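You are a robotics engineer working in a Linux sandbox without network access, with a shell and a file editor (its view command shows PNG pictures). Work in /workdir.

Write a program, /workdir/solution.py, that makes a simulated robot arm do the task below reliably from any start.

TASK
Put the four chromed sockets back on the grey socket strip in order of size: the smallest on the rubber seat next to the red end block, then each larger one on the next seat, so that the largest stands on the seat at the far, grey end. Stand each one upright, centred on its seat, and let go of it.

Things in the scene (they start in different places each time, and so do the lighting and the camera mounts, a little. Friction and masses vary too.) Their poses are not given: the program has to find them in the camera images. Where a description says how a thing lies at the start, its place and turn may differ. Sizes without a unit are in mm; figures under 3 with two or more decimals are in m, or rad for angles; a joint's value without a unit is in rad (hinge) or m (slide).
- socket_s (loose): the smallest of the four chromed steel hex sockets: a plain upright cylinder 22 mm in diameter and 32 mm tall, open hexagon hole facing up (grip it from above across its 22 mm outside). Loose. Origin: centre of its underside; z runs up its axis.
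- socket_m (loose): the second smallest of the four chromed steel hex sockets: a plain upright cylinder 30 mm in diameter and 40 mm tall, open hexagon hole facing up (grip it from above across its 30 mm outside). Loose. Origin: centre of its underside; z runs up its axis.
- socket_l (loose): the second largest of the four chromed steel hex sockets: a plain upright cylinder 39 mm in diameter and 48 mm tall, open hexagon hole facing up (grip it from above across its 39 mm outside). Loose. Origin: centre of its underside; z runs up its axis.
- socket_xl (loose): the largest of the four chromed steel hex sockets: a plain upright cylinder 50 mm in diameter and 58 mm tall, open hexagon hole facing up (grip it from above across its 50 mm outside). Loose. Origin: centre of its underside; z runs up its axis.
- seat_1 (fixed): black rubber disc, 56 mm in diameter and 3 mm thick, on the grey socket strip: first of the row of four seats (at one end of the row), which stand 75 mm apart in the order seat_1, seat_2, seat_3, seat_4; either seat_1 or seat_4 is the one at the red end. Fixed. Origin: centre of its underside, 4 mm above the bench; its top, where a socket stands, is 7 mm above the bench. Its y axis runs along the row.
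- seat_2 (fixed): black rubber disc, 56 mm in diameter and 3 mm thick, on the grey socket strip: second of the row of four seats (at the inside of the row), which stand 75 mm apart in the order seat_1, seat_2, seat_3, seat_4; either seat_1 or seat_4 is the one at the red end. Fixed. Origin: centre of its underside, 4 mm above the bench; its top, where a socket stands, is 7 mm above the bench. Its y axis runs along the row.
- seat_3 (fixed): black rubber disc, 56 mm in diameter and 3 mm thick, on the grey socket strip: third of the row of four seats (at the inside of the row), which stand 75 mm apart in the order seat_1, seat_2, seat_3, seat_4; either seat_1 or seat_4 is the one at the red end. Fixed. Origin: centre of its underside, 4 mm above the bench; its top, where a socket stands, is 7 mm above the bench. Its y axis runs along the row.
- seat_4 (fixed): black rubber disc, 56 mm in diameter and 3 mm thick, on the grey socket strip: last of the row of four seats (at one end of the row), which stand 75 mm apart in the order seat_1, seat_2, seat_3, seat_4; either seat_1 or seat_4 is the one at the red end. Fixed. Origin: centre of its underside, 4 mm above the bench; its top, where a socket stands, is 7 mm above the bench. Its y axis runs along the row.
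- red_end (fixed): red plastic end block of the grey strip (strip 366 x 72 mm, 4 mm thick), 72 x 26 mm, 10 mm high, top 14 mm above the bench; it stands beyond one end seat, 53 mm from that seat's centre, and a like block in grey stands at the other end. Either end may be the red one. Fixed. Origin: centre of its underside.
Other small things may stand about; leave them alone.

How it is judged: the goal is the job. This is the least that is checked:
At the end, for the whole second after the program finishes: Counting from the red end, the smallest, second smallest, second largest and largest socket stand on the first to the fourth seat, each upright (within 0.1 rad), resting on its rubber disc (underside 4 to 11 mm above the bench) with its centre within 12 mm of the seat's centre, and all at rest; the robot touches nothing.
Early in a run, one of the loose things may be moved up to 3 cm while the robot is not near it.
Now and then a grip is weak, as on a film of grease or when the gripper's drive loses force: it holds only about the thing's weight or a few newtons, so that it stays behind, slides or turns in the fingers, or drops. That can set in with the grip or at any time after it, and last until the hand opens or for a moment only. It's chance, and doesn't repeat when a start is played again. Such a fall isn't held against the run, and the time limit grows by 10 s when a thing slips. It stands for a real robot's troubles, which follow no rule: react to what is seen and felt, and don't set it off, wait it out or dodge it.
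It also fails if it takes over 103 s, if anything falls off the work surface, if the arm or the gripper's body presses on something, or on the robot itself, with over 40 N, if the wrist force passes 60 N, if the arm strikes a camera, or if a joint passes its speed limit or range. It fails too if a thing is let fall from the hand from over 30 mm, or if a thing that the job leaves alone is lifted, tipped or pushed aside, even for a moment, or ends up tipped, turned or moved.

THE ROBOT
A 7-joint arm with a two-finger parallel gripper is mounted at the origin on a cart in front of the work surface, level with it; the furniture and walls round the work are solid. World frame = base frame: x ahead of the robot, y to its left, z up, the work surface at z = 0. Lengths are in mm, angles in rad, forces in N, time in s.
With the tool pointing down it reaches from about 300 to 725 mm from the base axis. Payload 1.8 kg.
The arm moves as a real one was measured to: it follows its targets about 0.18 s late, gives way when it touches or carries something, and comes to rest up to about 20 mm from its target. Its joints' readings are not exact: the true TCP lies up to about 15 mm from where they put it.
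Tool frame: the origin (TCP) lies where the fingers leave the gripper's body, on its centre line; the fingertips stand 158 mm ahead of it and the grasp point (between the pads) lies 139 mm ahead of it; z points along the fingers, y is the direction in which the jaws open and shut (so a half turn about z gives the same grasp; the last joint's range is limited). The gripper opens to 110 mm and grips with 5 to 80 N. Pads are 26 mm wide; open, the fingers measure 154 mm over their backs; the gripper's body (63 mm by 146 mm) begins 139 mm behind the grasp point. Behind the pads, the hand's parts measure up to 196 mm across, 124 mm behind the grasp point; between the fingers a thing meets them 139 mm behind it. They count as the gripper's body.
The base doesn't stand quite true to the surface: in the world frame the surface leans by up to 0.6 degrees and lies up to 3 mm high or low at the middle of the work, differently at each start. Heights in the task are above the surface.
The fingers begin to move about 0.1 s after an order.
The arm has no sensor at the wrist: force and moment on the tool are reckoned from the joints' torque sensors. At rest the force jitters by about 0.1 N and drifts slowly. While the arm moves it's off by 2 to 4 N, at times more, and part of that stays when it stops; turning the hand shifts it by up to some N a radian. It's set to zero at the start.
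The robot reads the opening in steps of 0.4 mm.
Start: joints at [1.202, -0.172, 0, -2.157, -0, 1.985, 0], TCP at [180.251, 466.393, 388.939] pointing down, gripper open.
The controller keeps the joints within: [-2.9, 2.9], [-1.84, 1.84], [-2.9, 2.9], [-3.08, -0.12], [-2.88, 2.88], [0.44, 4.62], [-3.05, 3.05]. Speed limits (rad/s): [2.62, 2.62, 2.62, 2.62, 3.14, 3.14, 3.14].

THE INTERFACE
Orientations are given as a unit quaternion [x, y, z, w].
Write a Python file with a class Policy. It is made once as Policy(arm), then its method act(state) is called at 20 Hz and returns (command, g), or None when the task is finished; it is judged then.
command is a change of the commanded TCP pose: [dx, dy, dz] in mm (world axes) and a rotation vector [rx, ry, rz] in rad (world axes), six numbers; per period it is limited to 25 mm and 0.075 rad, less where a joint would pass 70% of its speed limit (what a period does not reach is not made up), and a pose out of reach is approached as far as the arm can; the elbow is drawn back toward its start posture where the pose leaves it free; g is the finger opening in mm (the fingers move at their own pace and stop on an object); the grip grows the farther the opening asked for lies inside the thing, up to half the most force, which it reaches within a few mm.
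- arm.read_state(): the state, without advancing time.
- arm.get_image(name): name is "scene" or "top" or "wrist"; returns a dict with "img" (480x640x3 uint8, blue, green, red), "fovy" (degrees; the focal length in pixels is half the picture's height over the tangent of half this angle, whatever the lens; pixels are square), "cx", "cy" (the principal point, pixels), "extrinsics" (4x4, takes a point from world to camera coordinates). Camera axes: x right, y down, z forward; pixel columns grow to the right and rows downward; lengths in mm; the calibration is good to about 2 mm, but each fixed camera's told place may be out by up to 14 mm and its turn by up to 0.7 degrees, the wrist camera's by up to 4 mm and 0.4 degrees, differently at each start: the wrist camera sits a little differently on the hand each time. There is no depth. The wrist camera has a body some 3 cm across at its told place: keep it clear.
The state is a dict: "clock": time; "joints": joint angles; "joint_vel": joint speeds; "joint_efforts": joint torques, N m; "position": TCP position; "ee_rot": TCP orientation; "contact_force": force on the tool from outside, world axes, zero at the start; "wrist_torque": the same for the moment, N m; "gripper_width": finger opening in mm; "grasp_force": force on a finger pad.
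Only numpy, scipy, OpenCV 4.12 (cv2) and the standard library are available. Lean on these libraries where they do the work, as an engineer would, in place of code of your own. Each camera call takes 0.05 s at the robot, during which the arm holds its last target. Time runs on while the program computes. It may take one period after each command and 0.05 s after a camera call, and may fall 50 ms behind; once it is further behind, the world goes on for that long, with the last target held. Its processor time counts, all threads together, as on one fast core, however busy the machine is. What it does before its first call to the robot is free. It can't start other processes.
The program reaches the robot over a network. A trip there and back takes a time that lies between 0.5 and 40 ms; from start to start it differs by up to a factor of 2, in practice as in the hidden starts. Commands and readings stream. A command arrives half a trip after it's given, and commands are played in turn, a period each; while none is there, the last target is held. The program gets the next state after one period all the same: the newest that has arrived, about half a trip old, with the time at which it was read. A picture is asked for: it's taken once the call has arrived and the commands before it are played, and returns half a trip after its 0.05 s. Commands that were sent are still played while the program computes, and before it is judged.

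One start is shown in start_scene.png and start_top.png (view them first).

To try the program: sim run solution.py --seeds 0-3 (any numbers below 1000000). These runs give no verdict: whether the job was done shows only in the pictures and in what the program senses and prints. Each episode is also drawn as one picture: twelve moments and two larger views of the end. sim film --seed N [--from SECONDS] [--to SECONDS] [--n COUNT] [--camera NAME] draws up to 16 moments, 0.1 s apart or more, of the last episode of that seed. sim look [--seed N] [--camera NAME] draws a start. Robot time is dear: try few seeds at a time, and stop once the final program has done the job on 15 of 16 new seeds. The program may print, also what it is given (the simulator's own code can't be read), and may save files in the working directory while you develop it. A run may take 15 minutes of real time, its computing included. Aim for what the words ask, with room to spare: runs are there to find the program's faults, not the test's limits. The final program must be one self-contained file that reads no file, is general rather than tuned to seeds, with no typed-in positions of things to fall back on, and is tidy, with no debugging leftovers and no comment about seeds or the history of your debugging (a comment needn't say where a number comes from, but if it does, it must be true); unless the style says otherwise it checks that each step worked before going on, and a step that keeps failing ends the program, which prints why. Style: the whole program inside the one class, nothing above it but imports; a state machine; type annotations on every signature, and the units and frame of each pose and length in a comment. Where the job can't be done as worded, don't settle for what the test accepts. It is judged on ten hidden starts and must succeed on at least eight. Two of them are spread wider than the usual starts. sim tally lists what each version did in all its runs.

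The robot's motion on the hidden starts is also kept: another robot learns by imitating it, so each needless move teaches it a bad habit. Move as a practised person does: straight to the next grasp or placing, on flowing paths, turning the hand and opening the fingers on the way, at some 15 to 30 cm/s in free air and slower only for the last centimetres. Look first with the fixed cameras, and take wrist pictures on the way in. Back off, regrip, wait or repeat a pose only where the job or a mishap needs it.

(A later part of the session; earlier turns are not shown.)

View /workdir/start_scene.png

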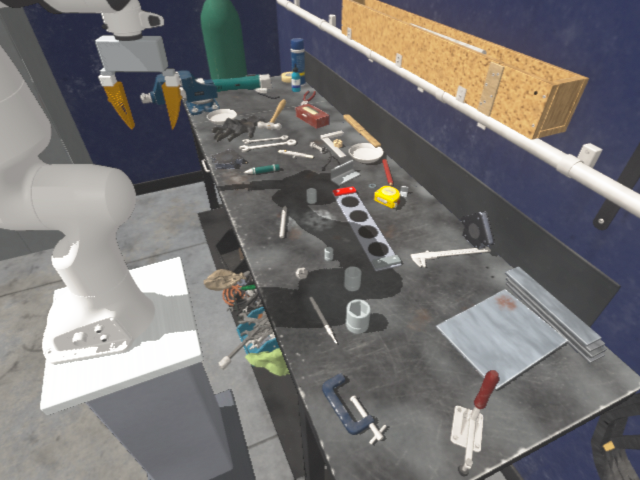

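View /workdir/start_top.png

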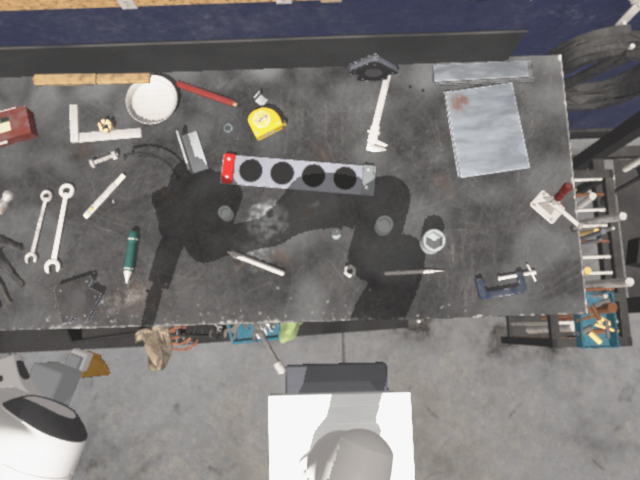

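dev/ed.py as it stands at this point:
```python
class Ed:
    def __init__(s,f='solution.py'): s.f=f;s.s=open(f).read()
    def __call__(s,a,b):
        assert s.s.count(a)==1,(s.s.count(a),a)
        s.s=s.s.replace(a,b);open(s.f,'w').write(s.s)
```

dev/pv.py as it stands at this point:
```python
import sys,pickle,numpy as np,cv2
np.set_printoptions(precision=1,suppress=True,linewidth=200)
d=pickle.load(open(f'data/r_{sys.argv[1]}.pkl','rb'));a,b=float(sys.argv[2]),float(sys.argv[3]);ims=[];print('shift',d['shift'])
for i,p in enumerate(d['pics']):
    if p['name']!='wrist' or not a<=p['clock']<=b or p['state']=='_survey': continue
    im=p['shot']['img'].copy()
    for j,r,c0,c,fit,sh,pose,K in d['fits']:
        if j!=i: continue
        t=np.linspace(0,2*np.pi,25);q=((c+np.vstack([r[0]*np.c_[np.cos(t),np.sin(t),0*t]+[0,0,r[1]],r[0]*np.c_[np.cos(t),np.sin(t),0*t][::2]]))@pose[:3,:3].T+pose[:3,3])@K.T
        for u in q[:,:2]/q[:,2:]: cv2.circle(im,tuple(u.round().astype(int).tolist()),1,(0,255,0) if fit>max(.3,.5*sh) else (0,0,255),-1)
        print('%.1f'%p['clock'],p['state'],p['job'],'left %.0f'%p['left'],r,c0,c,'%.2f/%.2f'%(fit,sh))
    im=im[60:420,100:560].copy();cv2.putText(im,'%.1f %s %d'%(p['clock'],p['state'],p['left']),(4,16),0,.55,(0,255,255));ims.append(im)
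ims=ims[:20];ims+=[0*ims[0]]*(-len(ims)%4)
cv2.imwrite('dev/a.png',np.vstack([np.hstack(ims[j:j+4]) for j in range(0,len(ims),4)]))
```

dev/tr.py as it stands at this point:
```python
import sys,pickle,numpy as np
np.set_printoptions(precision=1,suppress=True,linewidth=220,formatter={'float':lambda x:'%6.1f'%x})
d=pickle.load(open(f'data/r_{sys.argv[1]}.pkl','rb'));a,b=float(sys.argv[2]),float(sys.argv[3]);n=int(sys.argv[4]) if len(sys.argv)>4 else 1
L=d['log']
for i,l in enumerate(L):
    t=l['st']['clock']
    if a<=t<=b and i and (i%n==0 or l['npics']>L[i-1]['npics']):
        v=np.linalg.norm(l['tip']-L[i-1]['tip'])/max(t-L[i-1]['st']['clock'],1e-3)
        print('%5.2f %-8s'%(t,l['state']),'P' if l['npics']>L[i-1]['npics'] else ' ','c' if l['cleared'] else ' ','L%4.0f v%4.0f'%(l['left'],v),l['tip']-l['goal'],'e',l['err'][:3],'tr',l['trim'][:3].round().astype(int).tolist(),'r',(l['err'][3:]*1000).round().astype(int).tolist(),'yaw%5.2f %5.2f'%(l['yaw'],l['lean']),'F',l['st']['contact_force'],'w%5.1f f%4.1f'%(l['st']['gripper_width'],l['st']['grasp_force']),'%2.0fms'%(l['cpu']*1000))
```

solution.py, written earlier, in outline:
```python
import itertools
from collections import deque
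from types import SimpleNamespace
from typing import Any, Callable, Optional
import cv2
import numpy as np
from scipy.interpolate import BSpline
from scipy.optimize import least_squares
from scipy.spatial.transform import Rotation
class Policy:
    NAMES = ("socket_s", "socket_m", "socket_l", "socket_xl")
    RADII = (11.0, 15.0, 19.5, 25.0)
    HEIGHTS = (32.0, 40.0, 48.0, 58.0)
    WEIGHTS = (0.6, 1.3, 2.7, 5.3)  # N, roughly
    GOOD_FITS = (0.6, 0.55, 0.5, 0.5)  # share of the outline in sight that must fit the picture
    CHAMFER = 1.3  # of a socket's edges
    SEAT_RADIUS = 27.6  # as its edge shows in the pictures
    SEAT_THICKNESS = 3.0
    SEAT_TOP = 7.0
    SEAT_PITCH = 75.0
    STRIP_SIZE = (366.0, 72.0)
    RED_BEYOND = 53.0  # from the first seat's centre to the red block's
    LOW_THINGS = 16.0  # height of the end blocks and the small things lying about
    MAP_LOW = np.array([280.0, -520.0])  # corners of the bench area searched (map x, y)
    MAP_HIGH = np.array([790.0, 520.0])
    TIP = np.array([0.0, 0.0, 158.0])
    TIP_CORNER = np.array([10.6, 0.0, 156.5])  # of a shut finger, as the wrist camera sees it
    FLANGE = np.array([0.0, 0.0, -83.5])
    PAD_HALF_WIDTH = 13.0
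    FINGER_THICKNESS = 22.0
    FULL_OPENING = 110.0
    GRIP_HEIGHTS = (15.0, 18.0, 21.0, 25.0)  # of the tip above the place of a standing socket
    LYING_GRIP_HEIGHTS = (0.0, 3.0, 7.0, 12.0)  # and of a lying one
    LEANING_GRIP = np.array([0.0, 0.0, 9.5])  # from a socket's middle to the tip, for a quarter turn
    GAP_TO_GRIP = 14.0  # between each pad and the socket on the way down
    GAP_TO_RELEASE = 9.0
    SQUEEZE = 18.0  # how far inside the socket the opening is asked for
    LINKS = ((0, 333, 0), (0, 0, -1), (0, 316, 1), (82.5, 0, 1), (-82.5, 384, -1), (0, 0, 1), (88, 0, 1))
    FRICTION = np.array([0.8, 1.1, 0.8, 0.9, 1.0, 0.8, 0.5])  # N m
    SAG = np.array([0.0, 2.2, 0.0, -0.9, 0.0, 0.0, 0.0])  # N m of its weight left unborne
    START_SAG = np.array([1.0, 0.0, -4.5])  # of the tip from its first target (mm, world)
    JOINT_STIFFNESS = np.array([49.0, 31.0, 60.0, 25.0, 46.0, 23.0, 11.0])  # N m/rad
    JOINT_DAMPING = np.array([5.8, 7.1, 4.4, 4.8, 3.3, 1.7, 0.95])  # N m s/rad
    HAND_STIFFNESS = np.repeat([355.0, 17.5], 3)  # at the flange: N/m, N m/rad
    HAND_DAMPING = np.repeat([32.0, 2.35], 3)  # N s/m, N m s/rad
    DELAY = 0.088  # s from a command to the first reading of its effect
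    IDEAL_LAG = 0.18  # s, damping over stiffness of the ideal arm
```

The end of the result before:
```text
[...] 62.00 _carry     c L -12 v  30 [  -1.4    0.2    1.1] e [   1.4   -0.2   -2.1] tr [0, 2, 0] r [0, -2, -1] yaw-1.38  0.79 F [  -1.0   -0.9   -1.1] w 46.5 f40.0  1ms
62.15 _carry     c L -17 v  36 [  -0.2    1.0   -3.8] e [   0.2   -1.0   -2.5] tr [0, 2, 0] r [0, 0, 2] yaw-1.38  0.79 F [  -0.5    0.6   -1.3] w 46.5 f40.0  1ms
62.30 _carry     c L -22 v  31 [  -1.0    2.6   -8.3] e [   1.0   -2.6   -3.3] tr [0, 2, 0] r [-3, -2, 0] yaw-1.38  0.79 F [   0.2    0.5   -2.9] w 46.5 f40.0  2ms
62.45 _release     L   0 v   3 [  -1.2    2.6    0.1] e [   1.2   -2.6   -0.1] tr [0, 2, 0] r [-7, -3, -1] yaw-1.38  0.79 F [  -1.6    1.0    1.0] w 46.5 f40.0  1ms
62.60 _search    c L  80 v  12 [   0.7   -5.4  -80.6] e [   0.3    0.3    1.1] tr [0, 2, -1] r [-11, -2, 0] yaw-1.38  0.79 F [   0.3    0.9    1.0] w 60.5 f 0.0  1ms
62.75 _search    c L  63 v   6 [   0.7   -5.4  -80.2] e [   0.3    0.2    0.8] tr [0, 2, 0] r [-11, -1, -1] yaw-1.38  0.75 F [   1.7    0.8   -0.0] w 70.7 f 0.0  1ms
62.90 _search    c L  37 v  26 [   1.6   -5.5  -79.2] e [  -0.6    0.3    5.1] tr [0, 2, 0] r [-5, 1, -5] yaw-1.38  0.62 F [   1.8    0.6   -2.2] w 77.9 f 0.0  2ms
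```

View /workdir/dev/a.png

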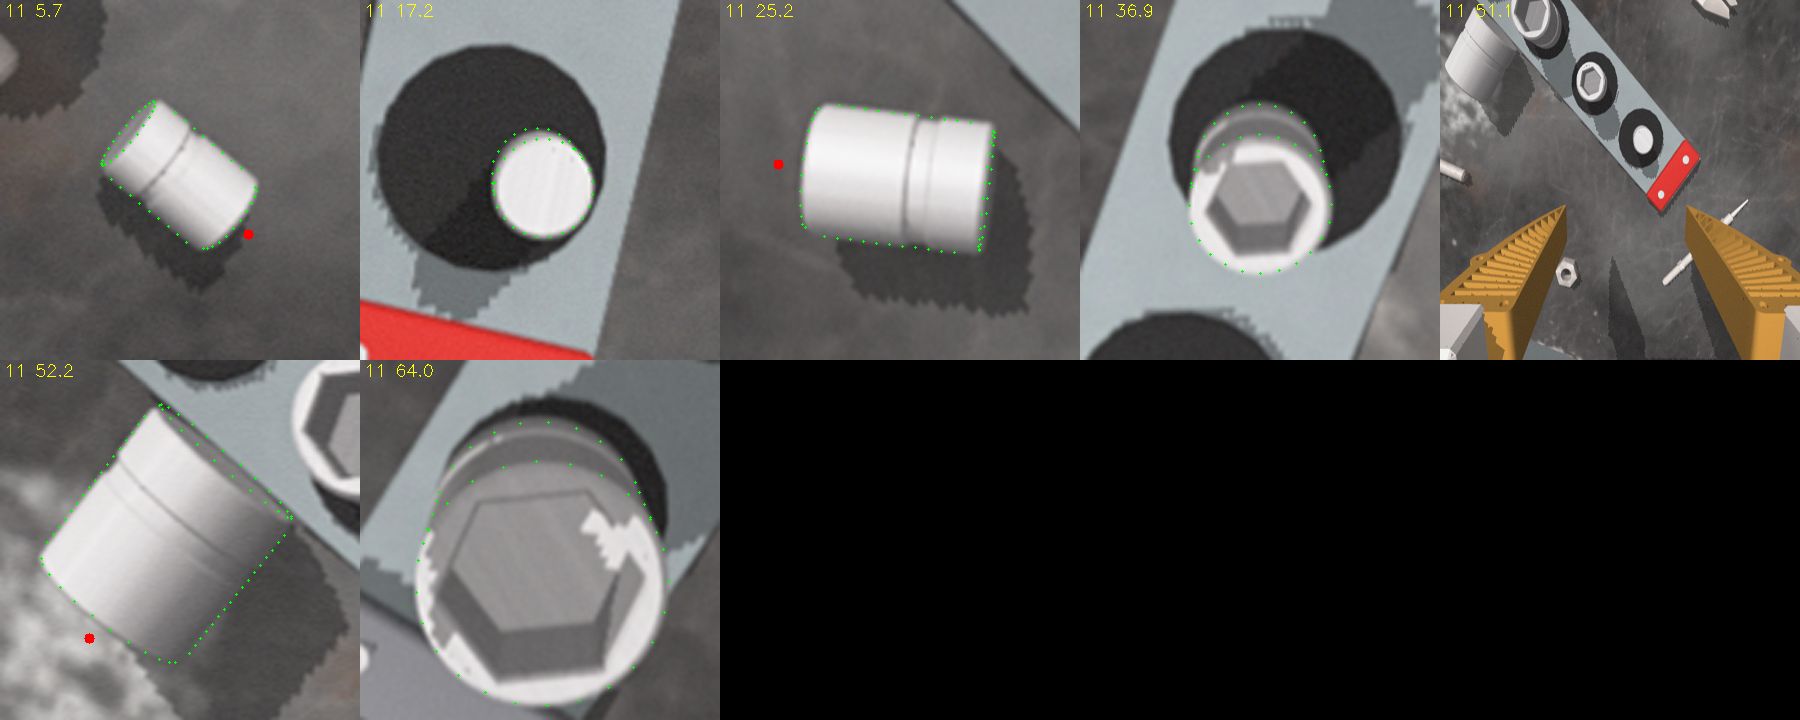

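```bash
cd /workdir && export OMP_NUM_THREADS=1; cp data/r_11.pkl data/r_11flip.pkl; python - <<'E'
import sys;sys.path.insert(0,'dev')
from ed import Ed
r=Ed()
r('''        """Whether socket k, standing at place (mm, world), has its hexagon hole uppermost."""
        return True
''','''        """Whether socket k, standing at place (mm, world), has its hexagon hole uppermost."""
        turns = np.radians(np.arange(0, 360, 4))[:, None, None]
        outward = np.concatenate([np.cos(turns), np.sin(turns), 0 * turns], axis=2)
        flats = self.BORE * outward + np.linspace(-0.3, 0.3, 7)[:, None] * np.cross([0, 0, 1], outward)
        rim = place + [0, 0, self.HEIGHTS[k]] + self.RADII[k] * flats  # mm, world
        shades = np.array([self._sample(view, view.log, rim + step * outward) for step in (-1.2, 0.0, 1.2)])
        contrasts = np.median(np.ptp(shades, axis=0), axis=1).reshape(6, -1)  # by flat and by the hexagon's turn
        return np.sort(contrasts, axis=0)[2].max()
''')
r('''    CHAMFER = 1.3 ''','''    BORE = 0.68  # a hexagon hole's width across flats, as a share of the diameter
    CHAMFER = 1.3 ''')
r("self.clock > move.arrived + 0.3:","self.clock > move.arrived + 0.7:")
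E
cat > dev/bore.py <<'E'
import sys,pickle,numpy as np,cv2;sys.path.insert(0,'.')
from solution import Policy
np.set_printoptions(precision=2,suppress=True,linewidth=200)
R={}
for s in sys.argv[1:]:
    d=pickle.load(open(f'data/r_{s}.pkl','rb'))
    for j,r,c0,c,fit,sh,pose,K in d['fits']:
        pic=d['pics'][j]
        if pic['name']!='wrist' or pic['state']=='_carry' or r[0]>26 or (len(r)>2 and r[2] is not None) or fit<.62*sh or sh<.9: continue
        class A:
            def read_state(s): return d['log'][0]['st']
            def get_image(s,n): return pic['shot']
        p=Policy(A());v=p._view('wrist');v.pose=pose;k=p.RADII.index(r[0]);o=[]
        for b in (.6,.64,.68,.72,.76): p.BORE=b;o.append(p._shows_bore(v,k,c))
        R.setdefault((k,'flip' in s and k==0 and pic['clock']>10),[]).append(o)
for k in sorted(R): print(k,len(R[k]),'min',np.min(R[k],0),'median',np.median(R[k],0),'max',np.max(R[k],0))
E
python dev/bore.py 3 5 6 7 8 9 10 12 13 11flip
python - <<'E'
import pickle
d=pickle.load(open('/workdir/data/r_11.pkl','rb'))
for p in d['pics']:
    for k,o,l in p.get('sup',[]): print('%.1f'%p['clock'],p['state'],k,o and '%d %.2f %.2f'%o,['%.2f'%x for x in l[-3:]])
E
```

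```text
(0, False) 20 min [0.07 0.07 0.06 0.05 0.04] median [0.49 0.48 0.37 0.26 0.19] max [0.8  0.7  0.52 0.4  0.29]
(0, True) 4 min [0.01 0.01 0.01 0.01 0.02] median [0.01 0.01 0.01 0.02 0.03] max [0.01 0.01 0.02 0.02 0.06]
(1, False) 27 min [0.05 0.07 0.06 0.05 0.04] median [0.33 0.37 0.36 0.28 0.16] max [0.58 0.67 0.69 0.53 0.3 ]
(2, False) 25 min [0.03 0.05 0.05 0.06 0.05] median [0.13 0.27 0.4  0.44 0.3 ] max [0.33 0.53 0.75 0.7  0.49]
(3, False) 23 min [0.02 0.03 0.05 0.06 0.05] median [0.03 0.07 0.21 0.39 0.32] max [0.19 0.32 0.41 0.7  0.59]
1.8 _reach 0 1 0.60 0.85 ['0.12', '0.19', '0.60']
1.8 _reach 2 None ['0.04', '0.06', '0.13']
2.2 _reach 0 None ['0.06', '0.07', '0.13']
2.2 _reach 2 1 0.39 0.61 ['0.07', '0.13', '0.39']
3.8 _carry 0 None ['0.08']
4.4 _carry 0 1 0.15 0.95 ['0.11', '0.15']
4.5 _carry 0 None ['0.07', '0.10', '0.18']
4.7 _carry 0 None ['0.03', '0.05', '0.05']
5.7 _search 0 None ['0.15', '0.19', '0.22']
5.7 _search 0 0 0.51 0.90 ['0.51']
5.9 _reach 0 0 0.54 0.93 ['0.54']
5.9 _reach 2 1 0.39 0.58 ['0.14', '0.14', '0.39']
6.3 _reach 0 0 0.52 0.91 ['0.52']
6.3 _reach 2 1 0.45 0.60 ['0.07', '0.10', '0.45']
17.2 _search 0 1 0.61 0.75 ['0.16', '0.17', '0.61']
17.2 _search 0 None ['0.28']
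17.4 _reach 0 1 0.57 0.90 ['0.08', '0.16', '0.57']
17.8 _reach 0 1 0.51 0.88 ['0.09', '0.16', '0.51']
18.9 _carry 0 1 0.30 1.00 ['0.26', '0.26', '0.30']
20.8 _reach 0 1 0.56 0.88 ['0.11', '0.11', '0.56']
21.2 _reach 1 1 0.46 0.68 ['0.10', '0.18', '0.46']
21.2 _reach 3 None ['0.02', '0.08', '0.08']
21.7 _reach 1 1 0.59 0.67 ['0.10', '0.54', '0.59']
21.7 _reach 3 None ['0.03', '0.04', '0.04']
23.3 _carry 1 1 0.41 0.82 ['0.12', '0.41']
23.8 _carry 1 1 0.42 0.76 ['0.40', '0.40', '0.42']
24.0 _carry 1 1 0.32 0.63 ['0.18', '0.24', '0.32']
24.1 _carry 1 None ['0.07', '0.09', '0.10']
25.2 _search 1 None ['0.15', '0.16', '0.17']
25.2 _search 1 0 0.62 0.76 ['0.62']
25.4 _reach 1 0 0.59 0.73 ['0.59']
26.0 _reach 1 0 0.65 0.82 ['0.65']
36.9 _search 1 1 0.54 0.91 ['0.17', '0.19', '0.54']
36.9 _search 1 None []
37.1 _reach 1 1 0.58 0.94 ['0.11', '0.11', '0.58']
37.3 _reach 1 1 0.62 0.92 ['0.09', '0.12', '0.62']
38.6 _carry 1 1 0.22 0.62 ['0.20', '0.22', '0.22']
40.2 _reach 1 1 0.52 0.65 ['0.06', '0.49', '0.52']
40.9 _reach 2 1 0.22 0.59 ['0.01', '0.06', '0.22']
41.3 _reach 2 1 0.47 0.71 ['0.03', '0.09', '0.47']
42.9 _carry 2 1 0.25 0.56 ['0.25', '0.25', '0.25']
43.1 _carry 2 1 0.20 0.55 ['0.20', '0.20', '0.22']
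43.2 _carry 2 1 0.18 0.72 ['0.14', '0.18', '0.18']
43.6 _carry 2 1 0.22 0.63 ['0.15', '0.22', '0.22']
45.2 _reach 2 1 0.47 0.53 ['0.08', '0.27', '0.47']
46.5 _reach 3 None ['0.04', '0.05', '0.05']
46.9 _reach 3 1 0.57 0.79 ['0.16', '0.38', '0.57']
48.5 _carry 3 1 0.30 0.65 ['0.16', '0.29', '0.30']
49.5 _carry 3 1 0.28 0.90 ['0.20', '0.26', '0.28']
49.6 _carry 3 1 0.21 0.53 ['0.20', '0.21', '0.21']
49.7 _carry 3 None ['0.03', '0.05']
51.1 _search 3 None ['0.04', '0.07', '0.08']
51.1 _search 3 None []
52.2 _search 3 None ['0.11', '0.14', '0.14']
52.2 _search 3 0 0.39 0.72 ['0.21', '0.25', '0.39']
53.3 _reach 3 0 0.38 0.58 ['0.38']
53.9 _reach 3 0 0.42 0.73 ['0.42']
64.0 _search 3 1 0.55 0.77 ['0.11', '0.14', '0.55']
64.0 _search 3 0 0.45 0.64 ['0.35', '0.36', '0.45']
```

```bash
cd /workdir && export OMP_NUM_THREADS=1; python dev/pv.py 11flip 1 4.3; python dev/pv.py 11flip 1 4.3 >/dev/null; python - <<'E'
import pickle,numpy as np
np.set_printoptions(precision=1,suppress=True,linewidth=200)
d=pickle.load(open('/workdir/data/r_11.pkl','rb'))
for p in d['pics'][3:8]: print('%.1f'%p['clock'],p['sockets'][0],p['off'],p.get('match'),p['held'])
E
python dev/tr.py 11 1.5 3.9 2
```

View /workdir/dev/a.png

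```text
shift [1.9 1.  2.8]
1.8 _reach 0 left 138 (11.0, 32.0, None) [424.8 225.8   4.3] [425.1 225.4   4.3] 0.85/1.00
1.8 _reach 0 left 138 (19.5, 48.0, None) [502.8 177.5   4.3] [503.2 178.2   4.3] 0.35/0.70
2.2 _reach 0 left 56 (11.0, 32.0, None) [428.1 213.4   3.7] [427.9 213.5   3.7] 0.29/0.57
2.2 _reach 0 left 56 (19.5, 48.0, None) [518.  155.7   3.7] [517.8 156.1   3.6] 0.61/1.00
3.8 _carry 0 left 382 (27.6, np.float64(3.0), None) [578.5 -80.6   7.8] [578.5 -80.6   7.8] 0.00/0.00
1.8 [397. 230.   0.] [0. 0. 0.] [28.5 -4.7  4.3] [0. 0. 0.]
2.2 [425.1 225.4   4.3] [28.5 -4.7  4.3] [28.5 -6.3  3.4] [0. 0. 0.]
3.8 [425.1 223.9   3.7] [28.5 -6.3  3.7] [23.4 -5.6  3.9] [  0.    0.  172.9]
4.4 [420.  224.6   3.8] [23.4 -5.6  3.8] [ 24.2 -10.8   1.4] [  0.    0.  172.9]
4.5 [420.8 219.4   2.1] [ 24.2 -10.8   2.1] [ 23.9 -10.9   0.8] [-17.5   0.1 174.9]
 1.55 _reach       L 178 v 261 [-120.0  128.1  159.2] e [   1.0    1.2   -2.0] tr [0, 0, -1] r [-4, 1, 1] yaw 1.18  0.00 F [  -0.4   -0.1    1.6] w 49.9 f 0.0  1ms
 1.65 _reach       L 151 v 264 [-105.4  111.9  144.5] e [   1.5    1.0   -2.3] tr [0, 0, -1] r [-5, 1, 1] yaw 1.18  0.00 F [  -0.9    0.3    1.6] w 49.9 f 0.0  1ms
 1.75 _reach   P   L 124 v 268 [-118.3  100.4  125.3] e [   1.4    0.5   -2.4] tr [0, 0, -1] r [-5, 0, 1] yaw 1.18  0.00 F [  -0.1    0.2    0.8] w 49.9 f 0.0 48ms
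 1.93 _reach       L  99 v 226 [ -91.6   71.1  100.2] e [   1.4    0.8   -0.6] tr [0, 0, -1] r [-1, -3, 3] yaw 1.18  0.00 F [   1.9   -2.0   -1.1] w 49.9 f 0.0  0ms
 2.03 _reach       L  76 v 172 [ -80.7   59.9   92.1] e [   2.6   -0.3   -0.3] tr [0, 0, -1] r [1, -4, 2] yaw 1.18  0.00 F [   0.1    0.4    0.7] w 49.9 f 0.0  1ms
 2.13 _reach       L  56 v 235 [ -64.4   47.1   86.0] e [   3.5   -2.5   -0.5] tr [0, 0, -1] r [-3, 1, -4] yaw 1.18  0.00 F [  -1.1    0.4    1.8] w 49.9 f 0.0  1ms
 2.18 _reach   P   L  47 v 272 [ -54.3   40.0   83.8] e [   3.6   -2.0   -0.8] tr [0, 0, -1] r [-3, 3, -5] yaw 1.18  0.00 F [  -0.7    0.3    0.8] w 49.9 f 0.0 39ms
 2.31 _reach       L  39 v 277 [ -28.5   18.7   75.0] e [   1.8    1.3   -3.1] tr [0, 0, -1] r [-3, 5, 0] yaw 1.18  0.00 F [  -0.3   -3.2    1.8] w 49.9 f 0.0  1ms
 2.41 _reach     c L  25 v 162 [ -15.9    8.8   65.5] e [   1.2    2.4   -2.8] tr [1, 0, -1] r [0, 1, 5] yaw 1.18  0.00 F [   1.5   -1.5    1.6] w 49.9 f 0.0  1ms
 2.51 _reach     c L  13 v 138 [  -9.0    6.6   53.9] e [   1.4   -0.7   -2.0] tr [1, 0, -1] r [-2, 1, 2] yaw 1.18  0.00 F [   0.9   -0.3    2.0] w 49.9 f 0.0  1ms
 2.61 _reach     c L   5 v 147 [  -4.8    4.8   40.1] e [   1.1   -1.9   -0.9] tr [1, 0, -1] r [-2, 0, -1] yaw 1.18  0.00 F [  -0.1   -0.1    1.6] w 49.9 f 0.0  1ms
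 2.71 _reach     c L   1 v 142 [  -1.6    0.9   26.5] e [  -0.1    0.5    0.1] tr [1, 0, -1] r [2, -2, 0] yaw 1.18  0.00 F [  -0.2   -1.5    0.6] w 49.9 f 0.0  2ms
 2.81 _reach     c L  -0 v 112 [   0.6   -1.7   15.0] e [  -1.4    2.3    0.8] tr [0, 0, -1] r [5, -3, 1] yaw 1.18  0.00 F [   0.9   -0.8    1.7] w 49.9 f 0.0  1ms
 2.91 _reach     c L  -0 v  76 [   1.2   -1.4    6.6] e [  -1.5    1.7    1.4] tr [0, 0, -1] r [6, -3, 0] yaw 1.18  0.00 F [   0.7   -1.0    2.0] w 49.9 f 0.0  1ms
 3.01 _reach     c L  -0 v  45 [   0.4    0.4    1.8] e [  -0.5   -0.3    1.8] tr [0, 0, -1] r [6, -3, -2] yaw 1.18  0.00 F [   1.2   -0.3    0.7] w 49.9 f 0.0  1ms
 3.11 _reach     c L  -0 v  11 [  -0.2    1.5    0.2] e [   0.2   -1.4    1.3] tr [0, 0, -1] r [5, -3, -2] yaw 1.18  0.00 F [  -0.3   -0.2    1.0] w 49.9 f 0.0  1ms
 3.21 _grip      c L  -0 v  18 [   0.7    0.5    0.1] e [  -0.7   -0.4    0.5] tr [0, 0, -1] r [3, -2, 0] yaw 1.18  0.00 F [  -0.6   -0.8    1.2] w 49.9 f 0.0  1ms
 3.31 _grip      c L  -0 v  16 [   1.6   -1.1    0.0] e [  -1.6    1.1    0.2] tr [0, 0, -1] r [3, -2, 3] yaw 1.18  0.00 F [  -0.2   -1.6   -0.3] w 46.9 f 0.0  1ms
 3.41 _carry       L 446 v   3 [-164.9  301.9   -7.0] e [  -1.6    1.3    0.2] tr [0, 0, -1] r [2, -3, 4] yaw 1.18  0.00 F [  -0.4   -1.0    0.3] w 15.9 f21.4  4ms
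 3.51 _carry       L 437 v  10 [-165.4  302.8   -7.1] e [  -1.1    0.5    0.2] tr [0, 0, -1] r [1, -4, 3] yaw 1.18  0.00 F [   0.2   -0.7    1.7] w 14.0 f37.7  1ms
 3.61 _carry       L 420 v  14 [-165.7  303.8   -6.7] e [  -0.8   -0.6    0.7] tr [0, 0, -1] r [0, -3, 1] yaw 1.14  0.00 F [   0.2   -2.0   -0.5] w 14.0 f37.7  1ms
 3.71 _carry       L 396 v  37 [-165.2  305.1   -4.1] e [  -1.3   -1.9    2.5] tr [0, 0, 0] r [-2, -1, -2] yaw 1.10  0.00 F [   0.3   -0.2   -1.6] w 14.0 f37.8  1ms
 3.81 _carry   P   L 369 v  96 [-161.6  303.5    3.4] e [   0.3   -1.1    5.0] tr [0, 0, 0] r [0, -4, 1] yaw 1.06  0.00 F [   1.1   -1.0   -1.9] w 14.0 f37.7 38ms
```

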